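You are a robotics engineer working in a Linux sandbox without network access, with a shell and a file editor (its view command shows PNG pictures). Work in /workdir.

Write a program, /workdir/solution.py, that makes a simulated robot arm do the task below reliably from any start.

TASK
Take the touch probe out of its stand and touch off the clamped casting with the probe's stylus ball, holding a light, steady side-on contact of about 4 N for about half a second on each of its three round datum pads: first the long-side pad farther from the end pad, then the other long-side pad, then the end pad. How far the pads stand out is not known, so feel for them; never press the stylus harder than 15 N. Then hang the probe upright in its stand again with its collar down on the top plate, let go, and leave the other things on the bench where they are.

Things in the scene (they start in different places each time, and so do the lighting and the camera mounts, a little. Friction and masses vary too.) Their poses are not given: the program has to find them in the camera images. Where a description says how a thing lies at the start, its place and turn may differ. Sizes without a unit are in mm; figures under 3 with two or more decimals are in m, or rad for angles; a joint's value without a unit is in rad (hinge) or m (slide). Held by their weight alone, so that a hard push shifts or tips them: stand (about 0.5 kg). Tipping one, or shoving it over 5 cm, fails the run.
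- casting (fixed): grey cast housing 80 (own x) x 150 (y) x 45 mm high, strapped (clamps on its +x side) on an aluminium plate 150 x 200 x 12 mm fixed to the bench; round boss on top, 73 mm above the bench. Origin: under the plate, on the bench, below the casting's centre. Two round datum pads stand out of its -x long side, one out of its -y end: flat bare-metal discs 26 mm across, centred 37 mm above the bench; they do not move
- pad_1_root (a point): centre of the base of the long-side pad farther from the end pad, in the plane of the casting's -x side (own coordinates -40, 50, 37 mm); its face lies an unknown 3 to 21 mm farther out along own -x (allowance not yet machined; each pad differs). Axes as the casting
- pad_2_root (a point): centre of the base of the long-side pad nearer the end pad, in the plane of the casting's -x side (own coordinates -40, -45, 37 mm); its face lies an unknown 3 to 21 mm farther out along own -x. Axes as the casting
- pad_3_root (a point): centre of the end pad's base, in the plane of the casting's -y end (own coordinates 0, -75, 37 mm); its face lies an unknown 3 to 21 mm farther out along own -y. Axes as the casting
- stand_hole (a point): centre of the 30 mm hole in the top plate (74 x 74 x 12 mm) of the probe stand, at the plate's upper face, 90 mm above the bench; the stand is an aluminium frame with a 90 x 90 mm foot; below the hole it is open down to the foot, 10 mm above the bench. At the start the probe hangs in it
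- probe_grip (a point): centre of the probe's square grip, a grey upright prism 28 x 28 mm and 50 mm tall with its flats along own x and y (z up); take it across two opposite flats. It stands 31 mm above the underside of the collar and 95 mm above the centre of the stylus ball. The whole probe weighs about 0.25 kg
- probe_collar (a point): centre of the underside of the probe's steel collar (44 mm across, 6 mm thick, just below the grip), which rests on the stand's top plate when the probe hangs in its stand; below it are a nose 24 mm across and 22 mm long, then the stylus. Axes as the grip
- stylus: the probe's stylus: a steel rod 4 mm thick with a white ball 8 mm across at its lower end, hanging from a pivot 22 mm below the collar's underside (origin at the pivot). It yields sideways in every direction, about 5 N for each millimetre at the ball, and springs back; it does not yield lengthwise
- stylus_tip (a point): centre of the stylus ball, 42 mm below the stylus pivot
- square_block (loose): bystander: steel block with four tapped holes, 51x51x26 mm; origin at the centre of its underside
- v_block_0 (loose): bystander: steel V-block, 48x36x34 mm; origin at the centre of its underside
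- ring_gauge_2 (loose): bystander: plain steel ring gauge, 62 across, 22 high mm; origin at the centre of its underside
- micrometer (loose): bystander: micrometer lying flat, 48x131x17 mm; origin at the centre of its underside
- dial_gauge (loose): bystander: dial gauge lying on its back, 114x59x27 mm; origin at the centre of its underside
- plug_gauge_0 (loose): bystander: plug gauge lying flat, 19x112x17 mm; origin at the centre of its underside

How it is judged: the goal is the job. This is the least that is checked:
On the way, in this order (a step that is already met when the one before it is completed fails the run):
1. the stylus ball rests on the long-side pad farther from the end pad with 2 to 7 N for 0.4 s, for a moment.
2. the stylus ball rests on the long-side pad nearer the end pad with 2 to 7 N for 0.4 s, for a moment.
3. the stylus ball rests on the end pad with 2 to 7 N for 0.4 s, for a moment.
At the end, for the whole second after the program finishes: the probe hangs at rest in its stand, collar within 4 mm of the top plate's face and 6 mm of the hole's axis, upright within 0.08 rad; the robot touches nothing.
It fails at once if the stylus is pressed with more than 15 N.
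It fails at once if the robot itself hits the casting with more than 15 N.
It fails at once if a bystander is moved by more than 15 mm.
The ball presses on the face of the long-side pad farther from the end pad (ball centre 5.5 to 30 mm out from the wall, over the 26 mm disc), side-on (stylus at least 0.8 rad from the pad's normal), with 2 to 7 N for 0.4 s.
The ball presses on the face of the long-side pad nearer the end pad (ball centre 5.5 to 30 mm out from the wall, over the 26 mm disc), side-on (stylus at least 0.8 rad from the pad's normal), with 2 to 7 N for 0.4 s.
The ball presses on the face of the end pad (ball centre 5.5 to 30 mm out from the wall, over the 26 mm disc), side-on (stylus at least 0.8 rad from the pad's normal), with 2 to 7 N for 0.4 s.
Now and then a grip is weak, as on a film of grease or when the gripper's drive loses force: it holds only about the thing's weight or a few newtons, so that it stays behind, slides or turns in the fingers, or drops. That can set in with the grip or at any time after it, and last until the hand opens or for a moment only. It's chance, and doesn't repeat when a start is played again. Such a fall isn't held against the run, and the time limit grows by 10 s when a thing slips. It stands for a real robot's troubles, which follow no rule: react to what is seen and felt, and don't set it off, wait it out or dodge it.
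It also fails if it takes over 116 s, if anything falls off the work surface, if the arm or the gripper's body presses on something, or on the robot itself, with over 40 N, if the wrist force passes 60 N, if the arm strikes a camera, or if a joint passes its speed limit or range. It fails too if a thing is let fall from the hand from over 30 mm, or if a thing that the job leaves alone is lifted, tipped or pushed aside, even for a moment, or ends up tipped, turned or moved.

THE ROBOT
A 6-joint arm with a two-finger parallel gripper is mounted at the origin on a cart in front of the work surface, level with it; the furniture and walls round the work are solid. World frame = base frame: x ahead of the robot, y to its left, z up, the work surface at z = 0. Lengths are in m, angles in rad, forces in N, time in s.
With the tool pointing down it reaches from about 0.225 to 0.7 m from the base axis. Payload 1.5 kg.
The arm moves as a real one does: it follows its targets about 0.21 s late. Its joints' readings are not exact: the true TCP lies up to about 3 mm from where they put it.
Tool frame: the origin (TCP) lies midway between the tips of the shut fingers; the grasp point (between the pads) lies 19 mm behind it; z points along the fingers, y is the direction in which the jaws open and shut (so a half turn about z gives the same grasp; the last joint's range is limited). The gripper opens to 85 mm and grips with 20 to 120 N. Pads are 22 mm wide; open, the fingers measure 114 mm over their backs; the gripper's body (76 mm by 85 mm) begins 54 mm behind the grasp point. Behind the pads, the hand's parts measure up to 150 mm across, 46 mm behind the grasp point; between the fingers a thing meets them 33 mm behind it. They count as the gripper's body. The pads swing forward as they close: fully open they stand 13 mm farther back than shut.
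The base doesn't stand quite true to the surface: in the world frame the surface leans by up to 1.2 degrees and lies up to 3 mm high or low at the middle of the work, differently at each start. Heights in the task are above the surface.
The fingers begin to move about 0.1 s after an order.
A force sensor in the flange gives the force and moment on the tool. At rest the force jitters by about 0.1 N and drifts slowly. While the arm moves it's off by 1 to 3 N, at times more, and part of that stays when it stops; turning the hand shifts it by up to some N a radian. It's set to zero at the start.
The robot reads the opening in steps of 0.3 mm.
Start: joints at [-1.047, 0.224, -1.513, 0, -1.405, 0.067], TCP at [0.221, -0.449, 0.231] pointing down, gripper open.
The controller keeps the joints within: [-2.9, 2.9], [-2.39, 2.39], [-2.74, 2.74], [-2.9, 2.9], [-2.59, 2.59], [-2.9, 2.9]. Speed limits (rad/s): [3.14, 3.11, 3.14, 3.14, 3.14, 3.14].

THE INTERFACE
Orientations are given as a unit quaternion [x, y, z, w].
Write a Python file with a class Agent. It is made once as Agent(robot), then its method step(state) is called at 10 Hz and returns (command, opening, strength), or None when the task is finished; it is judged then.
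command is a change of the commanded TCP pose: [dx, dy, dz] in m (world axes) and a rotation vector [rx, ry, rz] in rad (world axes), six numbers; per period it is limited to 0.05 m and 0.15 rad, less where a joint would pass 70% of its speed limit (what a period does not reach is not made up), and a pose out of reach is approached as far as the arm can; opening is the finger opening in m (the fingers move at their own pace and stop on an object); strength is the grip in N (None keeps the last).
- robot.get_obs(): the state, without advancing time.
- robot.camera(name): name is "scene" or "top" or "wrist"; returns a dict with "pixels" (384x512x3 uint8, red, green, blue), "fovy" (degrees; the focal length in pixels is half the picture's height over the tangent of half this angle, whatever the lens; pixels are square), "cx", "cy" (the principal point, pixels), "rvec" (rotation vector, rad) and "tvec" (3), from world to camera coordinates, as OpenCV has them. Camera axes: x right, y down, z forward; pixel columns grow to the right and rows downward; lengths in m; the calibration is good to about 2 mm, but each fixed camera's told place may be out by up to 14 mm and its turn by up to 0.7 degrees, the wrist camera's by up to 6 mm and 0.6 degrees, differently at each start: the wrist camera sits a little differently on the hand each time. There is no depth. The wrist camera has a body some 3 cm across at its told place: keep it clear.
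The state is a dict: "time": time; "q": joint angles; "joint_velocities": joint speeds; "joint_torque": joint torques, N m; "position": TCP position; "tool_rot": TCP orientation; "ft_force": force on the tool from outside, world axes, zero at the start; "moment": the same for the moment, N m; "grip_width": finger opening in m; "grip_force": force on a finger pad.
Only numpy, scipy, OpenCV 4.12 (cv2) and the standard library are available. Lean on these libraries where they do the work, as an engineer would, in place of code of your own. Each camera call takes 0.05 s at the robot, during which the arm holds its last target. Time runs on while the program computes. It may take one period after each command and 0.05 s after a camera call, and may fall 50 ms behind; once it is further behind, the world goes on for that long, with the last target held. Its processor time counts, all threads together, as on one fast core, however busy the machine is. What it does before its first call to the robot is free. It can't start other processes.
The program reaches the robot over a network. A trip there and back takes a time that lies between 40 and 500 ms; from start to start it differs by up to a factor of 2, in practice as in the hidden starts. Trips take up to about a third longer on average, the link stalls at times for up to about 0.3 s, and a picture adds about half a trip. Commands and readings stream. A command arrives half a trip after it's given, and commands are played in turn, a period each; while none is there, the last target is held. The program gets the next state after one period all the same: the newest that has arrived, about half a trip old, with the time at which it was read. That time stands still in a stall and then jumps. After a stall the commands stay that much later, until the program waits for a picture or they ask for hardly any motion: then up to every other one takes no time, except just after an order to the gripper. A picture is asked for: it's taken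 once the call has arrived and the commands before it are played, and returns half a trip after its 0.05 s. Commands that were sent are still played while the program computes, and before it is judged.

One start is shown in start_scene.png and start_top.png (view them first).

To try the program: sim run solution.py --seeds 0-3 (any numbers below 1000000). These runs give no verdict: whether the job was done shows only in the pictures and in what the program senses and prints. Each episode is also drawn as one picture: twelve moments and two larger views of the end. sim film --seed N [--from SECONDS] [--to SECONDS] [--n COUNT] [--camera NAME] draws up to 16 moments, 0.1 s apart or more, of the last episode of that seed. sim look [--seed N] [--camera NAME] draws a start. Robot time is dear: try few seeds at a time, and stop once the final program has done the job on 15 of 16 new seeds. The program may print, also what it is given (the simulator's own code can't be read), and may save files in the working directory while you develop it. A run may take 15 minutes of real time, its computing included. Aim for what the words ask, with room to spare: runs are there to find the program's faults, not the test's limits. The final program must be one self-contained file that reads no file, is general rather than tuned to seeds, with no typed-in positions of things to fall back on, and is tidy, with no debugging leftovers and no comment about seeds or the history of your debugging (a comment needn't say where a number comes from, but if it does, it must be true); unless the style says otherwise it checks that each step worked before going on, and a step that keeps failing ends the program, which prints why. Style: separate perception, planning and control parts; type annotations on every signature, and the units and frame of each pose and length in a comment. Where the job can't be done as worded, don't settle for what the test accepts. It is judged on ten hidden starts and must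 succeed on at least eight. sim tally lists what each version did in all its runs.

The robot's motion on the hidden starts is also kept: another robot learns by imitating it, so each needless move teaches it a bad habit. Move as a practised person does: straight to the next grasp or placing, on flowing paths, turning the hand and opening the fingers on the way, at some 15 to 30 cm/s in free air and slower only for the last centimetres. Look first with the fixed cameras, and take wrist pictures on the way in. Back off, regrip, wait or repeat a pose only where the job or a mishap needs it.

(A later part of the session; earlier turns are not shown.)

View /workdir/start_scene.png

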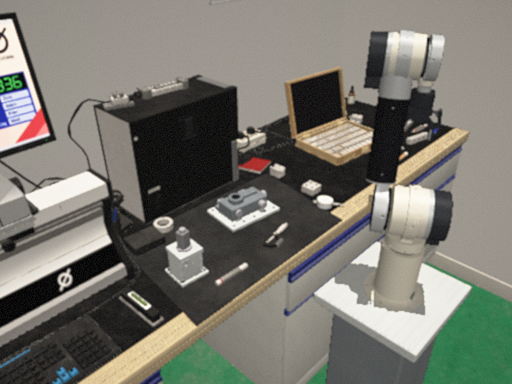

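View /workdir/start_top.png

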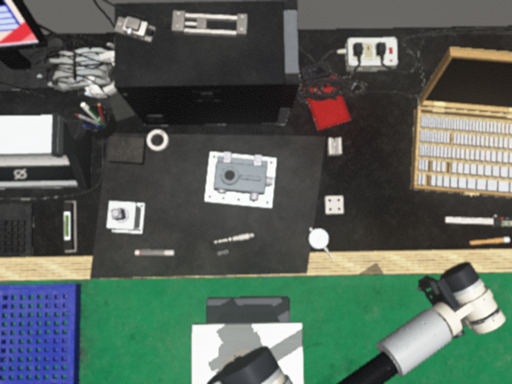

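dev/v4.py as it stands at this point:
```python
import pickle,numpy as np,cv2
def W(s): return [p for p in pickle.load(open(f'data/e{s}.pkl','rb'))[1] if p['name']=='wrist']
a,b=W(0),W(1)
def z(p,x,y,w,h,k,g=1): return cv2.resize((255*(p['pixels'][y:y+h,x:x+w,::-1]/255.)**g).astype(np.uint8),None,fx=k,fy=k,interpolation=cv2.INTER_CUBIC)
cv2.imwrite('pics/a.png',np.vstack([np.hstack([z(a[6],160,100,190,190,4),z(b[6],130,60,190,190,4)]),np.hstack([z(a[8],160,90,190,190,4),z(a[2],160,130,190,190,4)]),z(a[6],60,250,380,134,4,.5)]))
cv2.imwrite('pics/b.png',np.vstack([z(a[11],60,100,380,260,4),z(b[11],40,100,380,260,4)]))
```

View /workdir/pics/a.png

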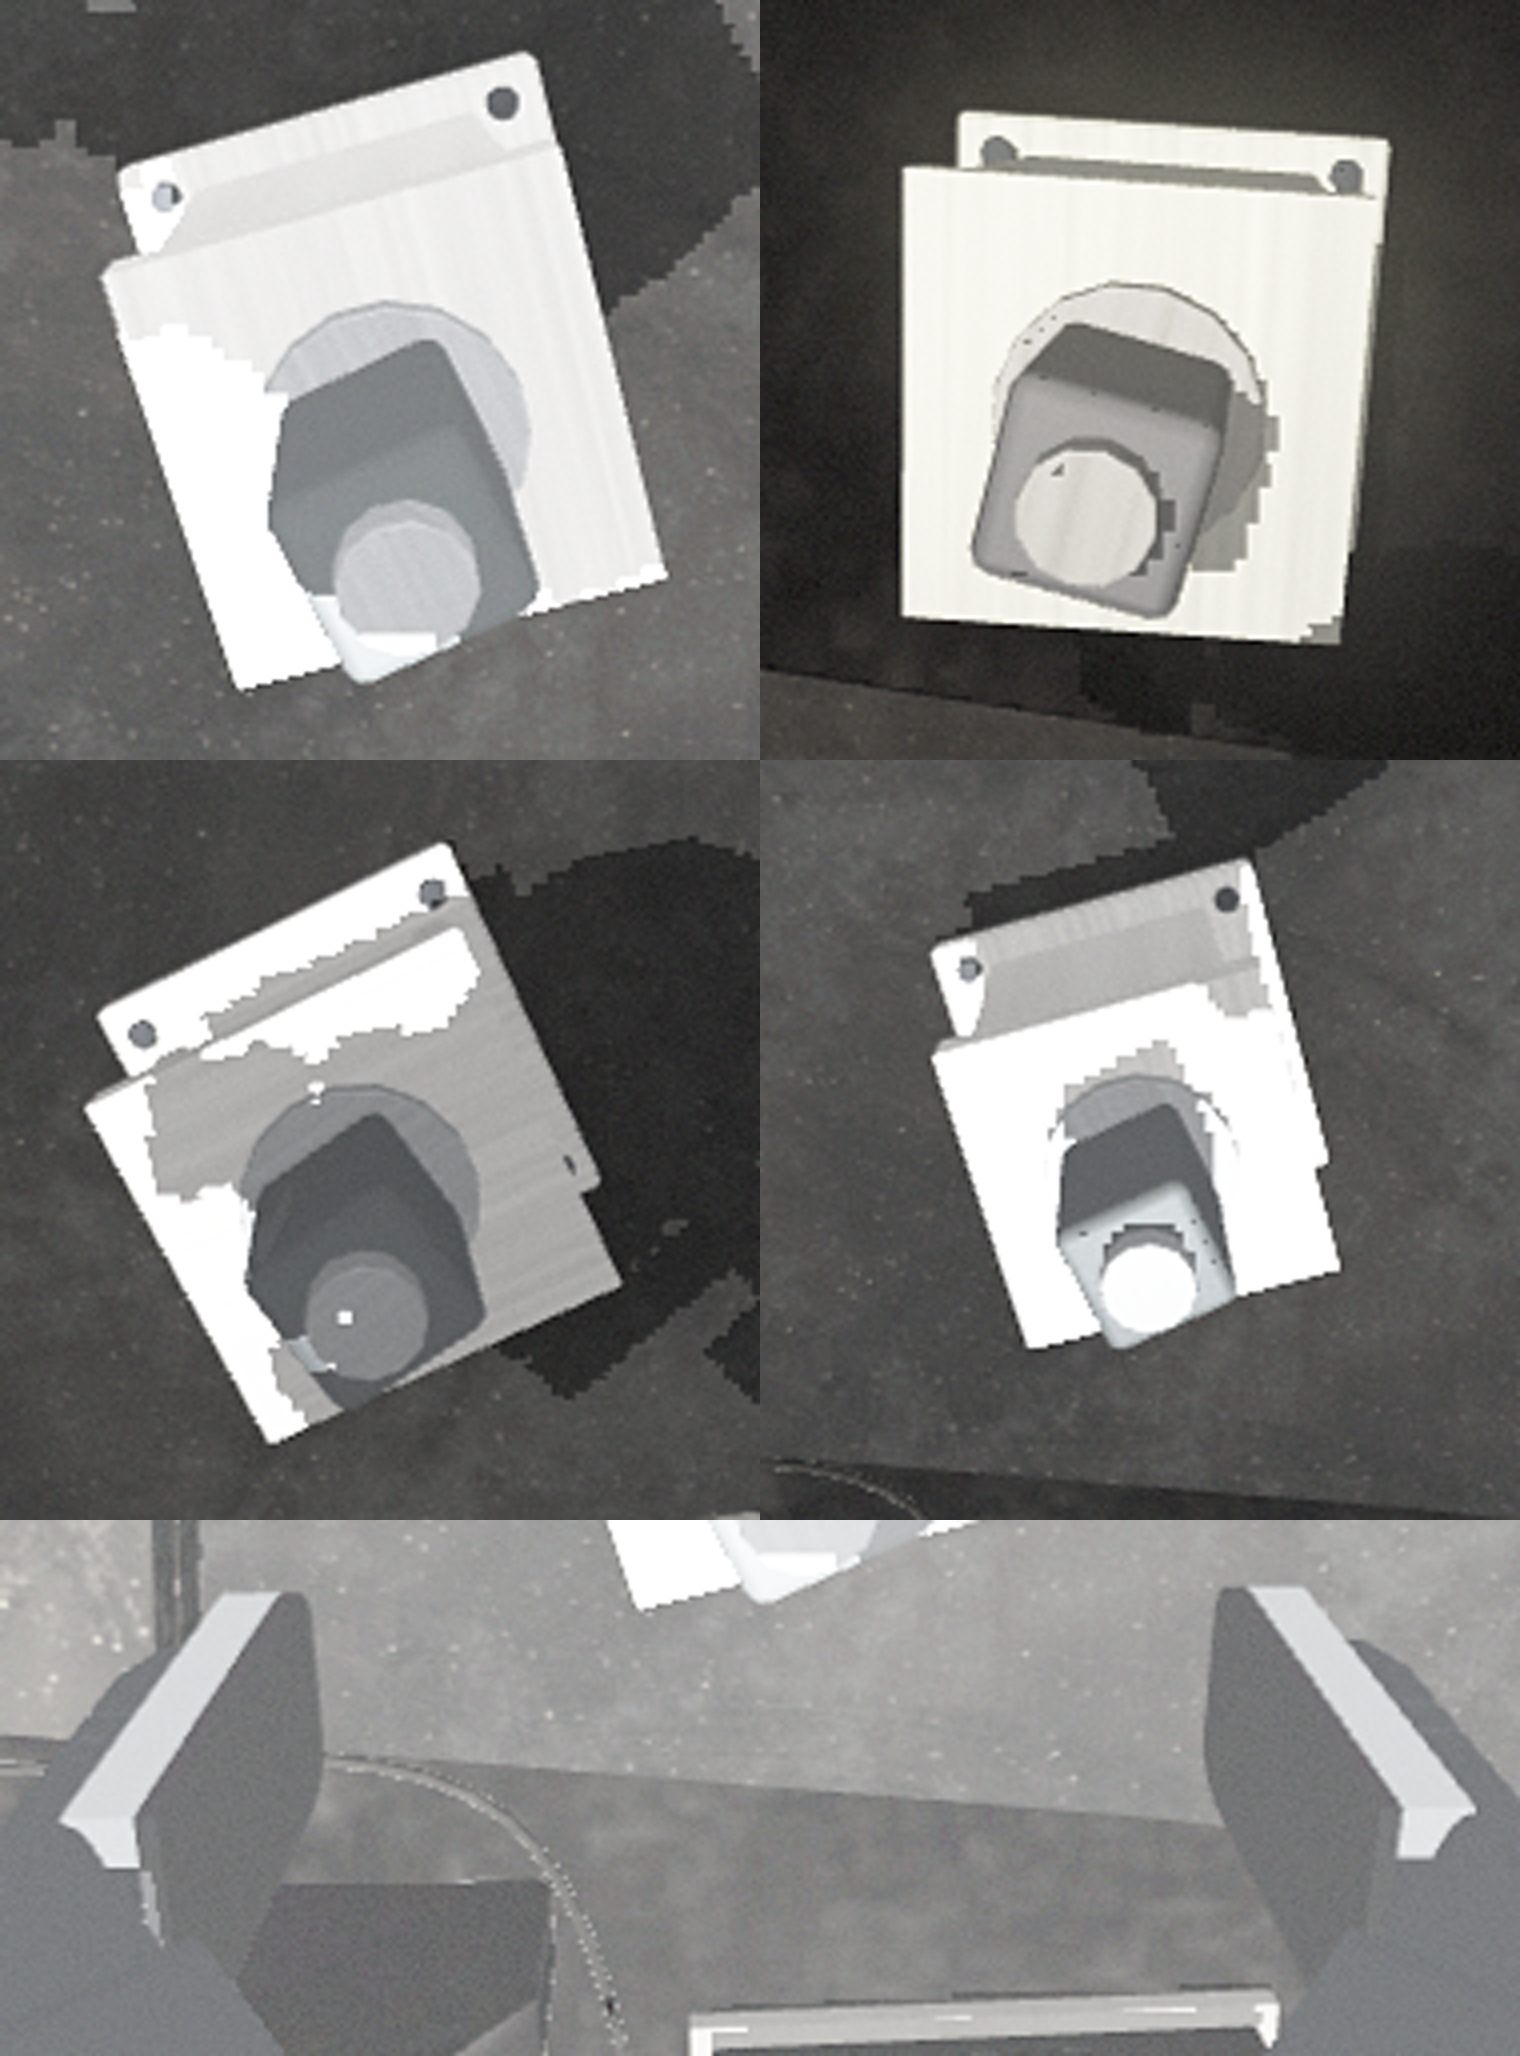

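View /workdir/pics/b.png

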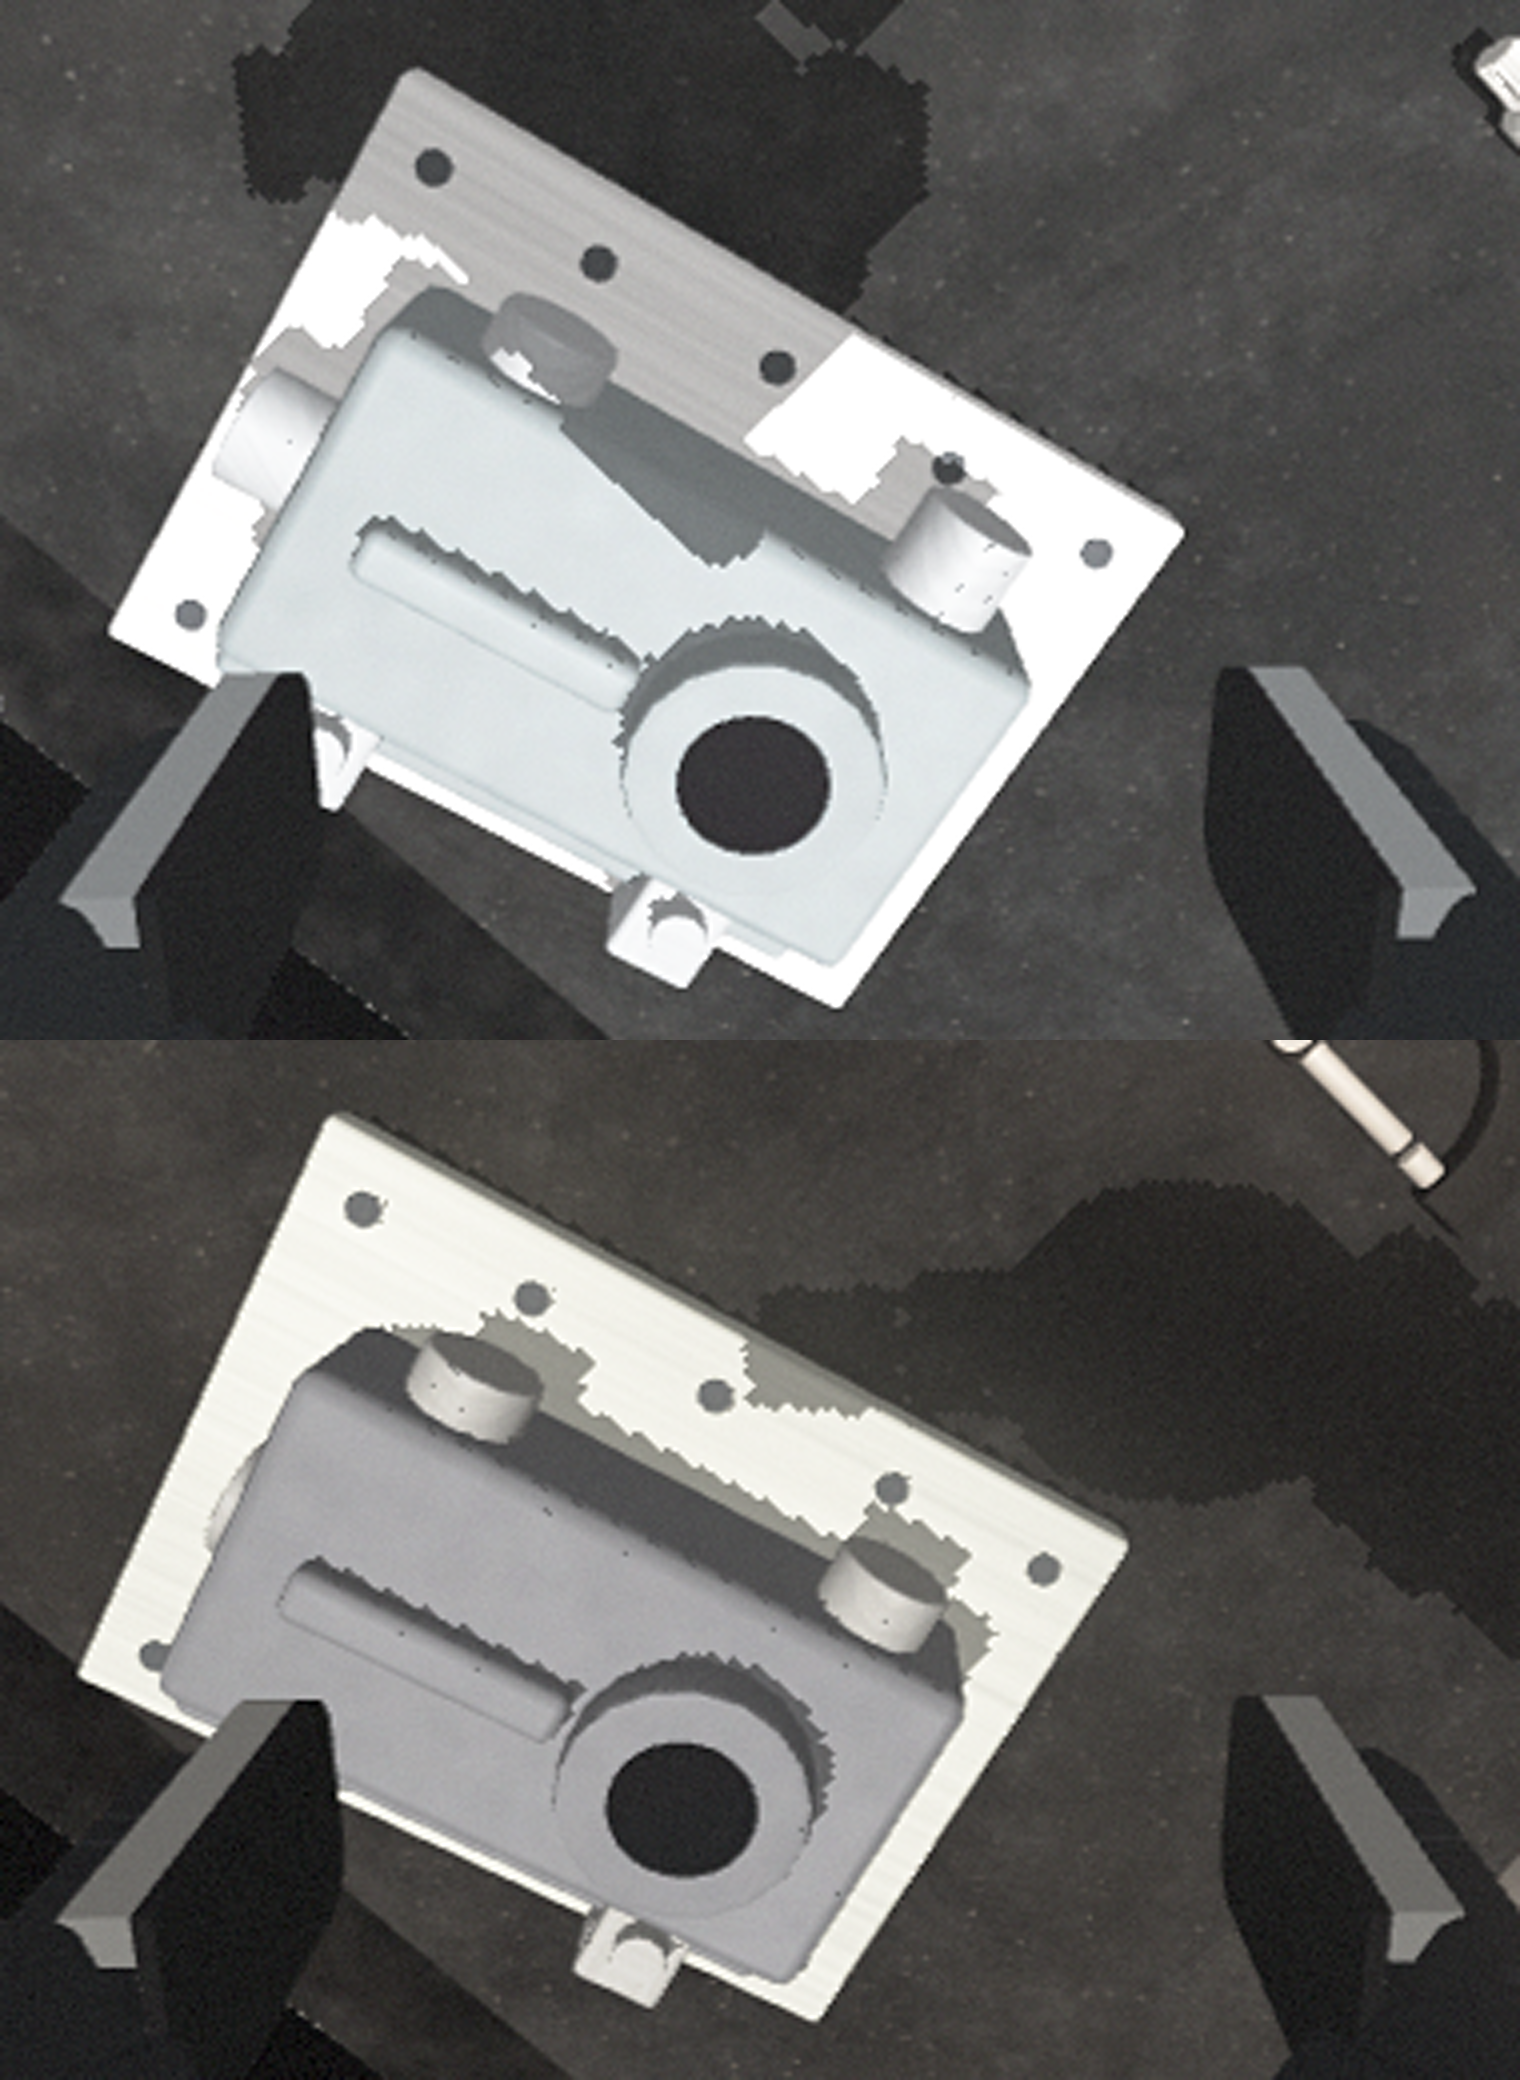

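```bash
cd /workdir; cat > dev/geo.py <<'E'
from __future__ import annotations
from dataclasses import dataclass, field
from typing import Callable, Iterable, Iterator, Sequence
import cv2
import numpy as np
from scipy.spatial.transform import Rotation
Array = np.ndarray

def pose(position=(0,0,0), rotvec=(0,0,0)):
    out = np.eye(4); out[:3,:3] = cv2.Rodrigues(np.asarray(rotvec,float))[0]; out[:3,3] = position; return out
def apply(T,p): return p @ T[:3,:3].T + T[:3,3]
def tool_pose(st): return pose(st['position'],Rotation.from_quat(st['tool_rot']).as_rotvec())
def K(c):
    f=192/np.tan(np.radians(c['fovy'])/2);return np.array([[f,0,c['cx']],[0,f,c['cy']],[0,0,1]])
E
cat > dev/v5.py <<'E'
from geo import *
import pickle
for s in(0,1):
  for p in pickle.load(open(f'data/e{s}.pkl','rb'))[1]:
    if p['name']=='wrist':
        M=np.linalg.inv(tool_pose(p['st']))@np.linalg.inv(pose(p['tvec'],p['rvec']))
        print(p['tag'],(M[:3,3]*1e3).round(2),Rotation.from_matrix(M[:3,:3]).as_rotvec().round(4),p['st']['grip_width'],p.keys() if p['tag']=='' else '')
E
python3 dev/v5.py
```

```text
 [  70.88    1.32 -141.72] [-0.2214 -0.221   1.5598] 0.085362 dict_keys(['pixels', 'fovy', 'cx', 'cy', 'rvec', 'tvec', 'name', 'st', 'tag'])
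moving [  74.36    2.63 -141.56] [-0.2215 -0.2212  1.5573] 0.085015 
stand [  70.9     1.32 -141.73] [-0.2214 -0.221   1.5598] 0.085015 
moving [  81.31    1.07 -152.93] [-0.2211 -0.2224  1.5599] 0.085015 
stand [  70.9     1.31 -141.75] [-0.2214 -0.2211  1.5598] 0.085015 
moving [  70.74    1.08 -154.49] [-0.2208 -0.2237  1.5594] 0.085015 
stand [  70.87    1.31 -141.73] [-0.2214 -0.2211  1.5597] 0.085015 
moving [  70.9     3.33 -139.13] [-0.2201 -0.2252  1.5892] 0.085015 
stand [  70.88    1.31 -141.67] [-0.2214 -0.221   1.5598] 0.085015 
cast [  70.79    1.38 -141.81] [-0.2213 -0.2211  1.5593] 0.085015 
cast [  70.79    1.27 -141.75] [-0.2214 -0.2207  1.5595] 0.085015 
cast [  70.77    1.4  -141.84] [-0.2214 -0.2212  1.5596] 0.085015 
cast [  70.96    1.17 -141.9 ] [-0.2214 -0.2213  1.5598] 0.085015 
cast [  70.8     1.54 -141.67] [-0.2214 -0.221   1.5599] 0.085015 
closed [  70.89    1.3  -141.72] [-0.2214 -0.221   1.5598] 0.028106999999999997 
 [  70.87    1.31 -141.71] [-0.2214 -0.221   1.5597] 0.085362 dict_keys(['pixels', 'fovy', 'cx', 'cy', 'rvec', 'tvec', 'name', 'st', 'tag'])
moving [  73.43    7.17 -143.1 ] [-0.2174 -0.2205  1.5486] 0.085015 
stand [  70.89    1.34 -141.74] [-0.2214 -0.221   1.5598] 0.085015 
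moving [  80.13    1.19 -150.7 ] [-0.2213 -0.2212  1.5605] 0.085015 
stand [  70.91    1.31 -141.73] [-0.2214 -0.221   1.5598] 0.085015 
moving [  70.94    1.24 -154.93] [-0.2162 -0.2227  1.5593] 0.085015 
stand [  70.88    1.28 -141.76] [-0.2214 -0.221   1.5594] 0.085015 
moving [  70.82    3.89 -138.03] [-0.221  -0.2274  1.593 ] 0.085015 
stand [  70.88    1.31 -141.66] [-0.2214 -0.2211  1.5598] 0.085015 
cast [  71.12    1.35 -141.64] [-0.2215 -0.2209  1.5597] 0.085015 
cast [  70.9     1.17 -142.1 ] [-0.2215 -0.2211  1.5593] 0.085015 
cast [  70.76    1.39 -141.79] [-0.2214 -0.2211  1.5597] 0.085015 
cast [  70.96    1.19 -141.9 ] [-0.2215 -0.2213  1.5598] 0.085015 
cast [  70.77    1.46 -141.72] [-0.2214 -0.2211  1.5596] 0.085015 
closed [  70.92    1.22 -141.75] [-0.2209 -0.2211  1.5596] 0.028106999999999997
```

```bash
cd /workdir; cat > dev/per.py <<'E'
from __future__ import annotations

from dataclasses import dataclass
from typing import Any, Generator, Iterable, Sequence

import cv2
import numpy as np
from scipy import ndimage
from scipy.spatial.transform import Rotation

Array = np.ndarray
UP = np.array([0.0, 0.0, 1.0])


def pose(position: Sequence[float] = (0, 0, 0), rotvec: Sequence[float] = (0, 0, 0)) -> Array:
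    out = np.eye(4)
    out[:3, :3] = cv2.Rodrigues(np.array(rotvec, float))[0]
    out[:3, 3] = position
    return out


def apply(frame: Array, points: Array) -> Array:
    return np.asarray(points) @ frame[:3, :3].T + frame[:3, 3]


def twist_between(a: Array, b: Array) -> Array:
    step = np.linalg.inv(a) @ b
    return np.r_[step[:3, 3], Rotation.from_matrix(step[:3, :3]).as_rotvec()]


def yaw_of(frame: Array) -> float:
    return float(np.arctan2(frame[1, 0], frame[0, 0]))

MOUNT = pose((0.07088, 0.00131, -0.14172), (-0.2214, -0.2210, 1.5598))
BLACK, BENCH, GREY, METAL = range(4)


class Solid:
    def __init__(self, outline: Array, z0: float, z1: float, tone: int, traced: bool = True, frame: Array = np.eye(4), name='') -> None:
        self.name=name
        n = len(outline)
        low = apply(frame, np.c_[outline, np.full(n, z0)])
        high = apply(frame, np.c_[outline, np.full(n, z1)])
        axis, side = frame[:3, 2], np.arange(n)
        walls = np.cross(np.roll(low, -1, 0) - low, axis)
        self.normals = np.vstack([walls / np.linalg.norm(walls, axis=1)[:, None], -axis, axis])
        self.offsets = np.sum(self.normals * np.vstack([low, low[0], high[0]]), axis=1)
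        self.starts = np.vstack([low, high, low])
        self.ends = np.vstack([np.roll(low, -1, 0), np.roll(high, -1, 0), high])
        self.faces = np.c_[np.tile(side, 3), np.r_[np.full(n, n), np.full(n, n + 1), np.roll(side, 1)]]
        self.centre = self.starts[:2 * n].mean(0)
        self.tone, self.traced = tone, traced

    def outline(self, eye: Array, spacing: float) -> tuple[Array, Array]:
        front = self.normals @ eye > self.offsets
        rim = front[self.faces[:, 0]] != front[self.faces[:, 1]]
        starts, spans = self.starts[rim], self.ends[rim] - self.starts[rim]
        lengths = np.linalg.norm(spans, axis=1)
        counts = np.round(lengths / spacing + 0.3).astype(int)
        edge = np.repeat(np.arange(len(counts)), counts)
        along = (np.arange(len(edge)) - (np.cumsum(counts) - counts)[edge] + 0.5) / counts[edge]
        return starts[edge] + along[:, None] * spans[edge], spans[edge] / lengths[edge, None]

    def entry(self, eye: Array, rays: Array) -> Array:
        rate = rays @ self.normals.T
        hit = (self.offsets - self.normals @ eye) / np.where(np.abs(rate) < 1e-12, 1e-12, rate)
        enter = np.where(rate <= -1e-12, hit, -np.inf).max(1)
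        leave = np.where(rate > -1e-12, hit, np.inf).min(1)
        return np.where((enter < leave) & (leave > 0), enter, np.inf)


def rectangle(size_x: float, size_y: float, x: float = 0.0, y: float = 0.0, chamfer: float = 0.0) -> Array:
    corners = np.array([[1, 1], [-1, 1], [-1, -1], [1, -1]]) * [size_x / 2, size_y / 2]
    if chamfer:
        cuts = np.array([[0, -1], [-1, 0], [1, 0], [0, -1], [0, 1], [1, 0], [-1, 0], [0, 1]])
        corners = np.repeat(corners, 2, axis=0) + chamfer * cuts
    return corners + [x, y]


def circle(diameter: float, x: float = 0.0, y: float = 0.0, sides: int = 16) -> Array:
    angles = np.arange(sides) * 2 * np.pi / sides
    return np.c_[np.cos(angles), np.sin(angles)] * diameter / 2 + [x, y]


class View:
    def __init__(self, picture: dict) -> None:
        self.pixels = picture["pixels"]
        self.focal = self.pixels.shape[0] / 2 / np.tan(np.radians(picture["fovy"]) / 2)
        self.centre = np.array([picture["cx"], picture["cy"]]) + OFF
        self.camera = np.linalg.inv(pose(picture["tvec"], picture["rvec"]))
        self.tool = self.camera @ np.linalg.inv(MOUNT)
        grey = cv2.cvtColor(self.pixels, cv2.COLOR_RGB2GRAY).astype(np.float32)
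        shade = cv2.GaussianBlur(np.sqrt(grey), (0, 0), 0.7)
        self.gradient = [cv2.Sobel(shade, cv2.CV_32F, dx, 1 - dx, scale=1 / 8) for dx in (1, 0)]

    def project(self, points: Array) -> Array:
        return self.focal * points[..., :2] / points[..., 2:] + self.centre

    def slope(self, pixels: Array, normals: Array) -> Array:
        grid = pixels.astype(np.float32)
        gx, gy = (cv2.remap(g, grid, None, cv2.INTER_LINEAR) for g in self.gradient)
        nx, ny = normals[:, :1], normals[:, 1:]
        return gx * nx + gy * ny - 0.5 * np.abs(gx * ny - gy * nx)
OFF=0.

@dataclass
class Trace:
    body: Array
    part: Array
    points: Array
    pixels: Array
    normals: Array


def trace(view: View, bodies: dict[str, tuple[Array, list[Solid]]], spacing: float) -> Trace:
    """bodies: name -> (pose in the camera frame, solids)"""
    rows = []
    for name, (frame, solids) in bodies.items():
        eye = np.linalg.inv(frame)[:3, 3]
        for solid in solids:
            if solid.traced:
                points, tangents = solid.outline(eye, spacing)
                seen = apply(frame, points)
                across = np.cross(seen, tangents @ frame[:3, :3].T)[:, :2]
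                across /= np.linalg.norm(across, axis=1)[:, None]
                inward = view.project(apply(frame, solid.centre)) - view.project(seen)
                across *= np.sign(np.sum(across * inward, axis=1))[:, None]
                rows.append((np.full(len(points), name), np.full(len(points), solid), points, seen, across, np.full(len(points), solid.tone)))
    body, part, points, seen, inward, tone = (np.concatenate(column) for column in zip(*rows))
    pixels = view.project(seen)
    rays = seen - np.c_[inward, np.zeros(len(seen))] * seen[:, 2:] * 1.5 / view.focal
    depth, behind = np.full(len(seen), np.inf), np.full(len(seen), BENCH)
    for frame, solids in bodies.values():
        eye, local = np.linalg.inv(frame)[:3, 3], rays @ frame[:3, :3]
        for solid in solids:
            entry = solid.entry(eye, local)
            behind = np.where(entry < depth, solid.tone, behind)
            depth = np.minimum(depth, entry)
    keep = (depth > 0.985) & (behind != tone) & (seen[:, 2] > 0.02)
    keep &= np.all((pixels > 3) & (pixels < np.array(view.pixels.shape[1::-1]) - 4), axis=1)
    normals = inward * np.sign(tone - behind)[:, None]
    return Trace(body[keep], part[keep], points[keep], pixels[keep], normals[keep])


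def find_edges(view: View, pixels: Array, normals: Array, reach: float) -> tuple[Array, Array]:
    offsets = np.arange(-reach, reach + 0.25, 0.5)
    slopes = view.slope(pixels[:, None] + offsets[:, None] * normals[:, None], normals)
    peaks = (slopes[:, 1:-1] >= slopes[:, :-2]) & (slopes[:, 1:-1] > slopes[:, 2:])
    merit = np.minimum(slopes[:, 1:-1], 0.6) * peaks * (1 - 0.5 * np.abs(offsets[1:-1]) / reach)
    best, rows = merit.argmax(1) + 1, np.arange(len(pixels))
    before, top, after = (slopes[rows, best + k] for k in (-1, 0, 1))
    shift = 0.25 * (before - after) / np.minimum(before - 2 * top + after, -1e-6)
    return offsets[best] + np.clip(shift, -0.25, 0.25), merit.max(1) > 0.12


def best_shift(view: View, pixels: Array, normals: Array, reach: float, step: float = 1.5) -> tuple[Array, float]:
    ticks = np.arange(-reach, reach + step / 2, step)
    shifts = np.stack(np.meshgrid(ticks, ticks), -1).reshape(-1, 2)
    scores = np.clip(view.slope(pixels[:, None] + shifts, normals) / 0.6, 0, 1).mean(0)
    return shifts[scores.argmax()], float(scores.max())
E
cat > dev/calib.py <<'E'
# offline bundle adjustment of the shape constants
import per,pickle,sys
from per import *
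from scipy.optimize import least_squares
D=dict(px=-.015,py=0,by=.03,bd=.03,hx=-.075,hd=.008,fx=.011,fy=.0065,fw=.0065,fz0=-.051,fz1=-.0135,ch=.002,capd=.019,capz=.066,off=0.)
def shapes(d,w=.085):
    cast=[Solid(rectangle(.15,.2,d['px'],d['py']),0,.012,METAL,name='plate'),
      Solid(rectangle(.08,.15,chamfer=.002),.012,.056,GREY,name='body'),
      Solid(circle(.05,0,d['by']),.056,.0729,GREY,False),
      Solid(circle(d['bd'],0,d['by']),.0729,.073,BLACK,name='bore'),
      Solid(rectangle(.04,.12,.05),.012,.07,METAL,False)]
    stand=[Solid(rectangle(.09,.09),-.09,-.08,METAL,name='foot'),Solid(rectangle(.07,.07),-.08,-.012,METAL,False),Solid(rectangle(.074,.074),-.012,0,METAL,name='top')]
    probe=[Solid(circle(.044),0,.006,METAL,name='collar'),Solid(rectangle(.028,.028,chamfer=d['ch']),.006,.055,GREY,name='grip'),Solid(circle(d['capd']),.055,d['capz'],METAL,name='cap')]
    hand=[]
    for s in(1,-1):
        hand+=[Solid(rectangle(.0002,d['fw'],d['fx'],s*(w/2+d['fy'])),d['fz0'],d['fz1'],GREY,name='strip'),Solid(rectangle(.0218,.016,0,s*(w/2+.008)),-.052,d['fz1'],BLACK,False),Solid(rectangle(.03,.04,0,s*(w/2+.025)),-.09,-.055,BLACK,False)]
    return dict(casting=cast,stand=stand,probe=probe,hand=hand)
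def draw(v,t,k=3):
    im=cv2.resize(v.pixels[:,:,::-1],None,fx=k,fy=k,interpolation=cv2.INTER_CUBIC)
    for p,n in zip(t.pixels,t.normals):
        p=(p+.5)*k-.5
        cv2.circle(im,tuple(p.round().astype(int)),1,(0,0,255),-1);cv2.line(im,tuple(p.round().astype(int)),tuple((p+n*5).round().astype(int)),(0,200,0))
    return im
if __name__=='__main__':
  G={0:dict(stand=pose((.497,.289,.09),(0,0,.25)),probe=pose((.497,.289,.09),(0,0,.45)),casting=pose((.622,-.017,0),(0,0,.25))),
   1:dict(stand=pose((.495,-.287,.09),(0,0,0)),probe=pose((.495,-.287,.09),(0,0,-.2)),casting=pose((.6,.062,0),(0,0,.27)))}
  ims=[]
  for s in(0,1):
    P=[p for p in pickle.load(open(f'data/e{s}.pkl','rb'))[1] if p['name']=='wrist']
    S=shapes(D);row=[]
    for i in(6,11):
        v=View(P[i]);ci=np.linalg.inv(v.camera)
        t=trace(v,{n:(ci@(v.tool if n=='hand' else G[s][n]),S[n]) for n in S},.004)
        row.append(draw(v,t,2))
    ims.append(np.hstack(row))
  cv2.imwrite('pics/a.png',np.vstack(ims))
E
python3 dev/calib.py
```

View /workdir/pics/a.png

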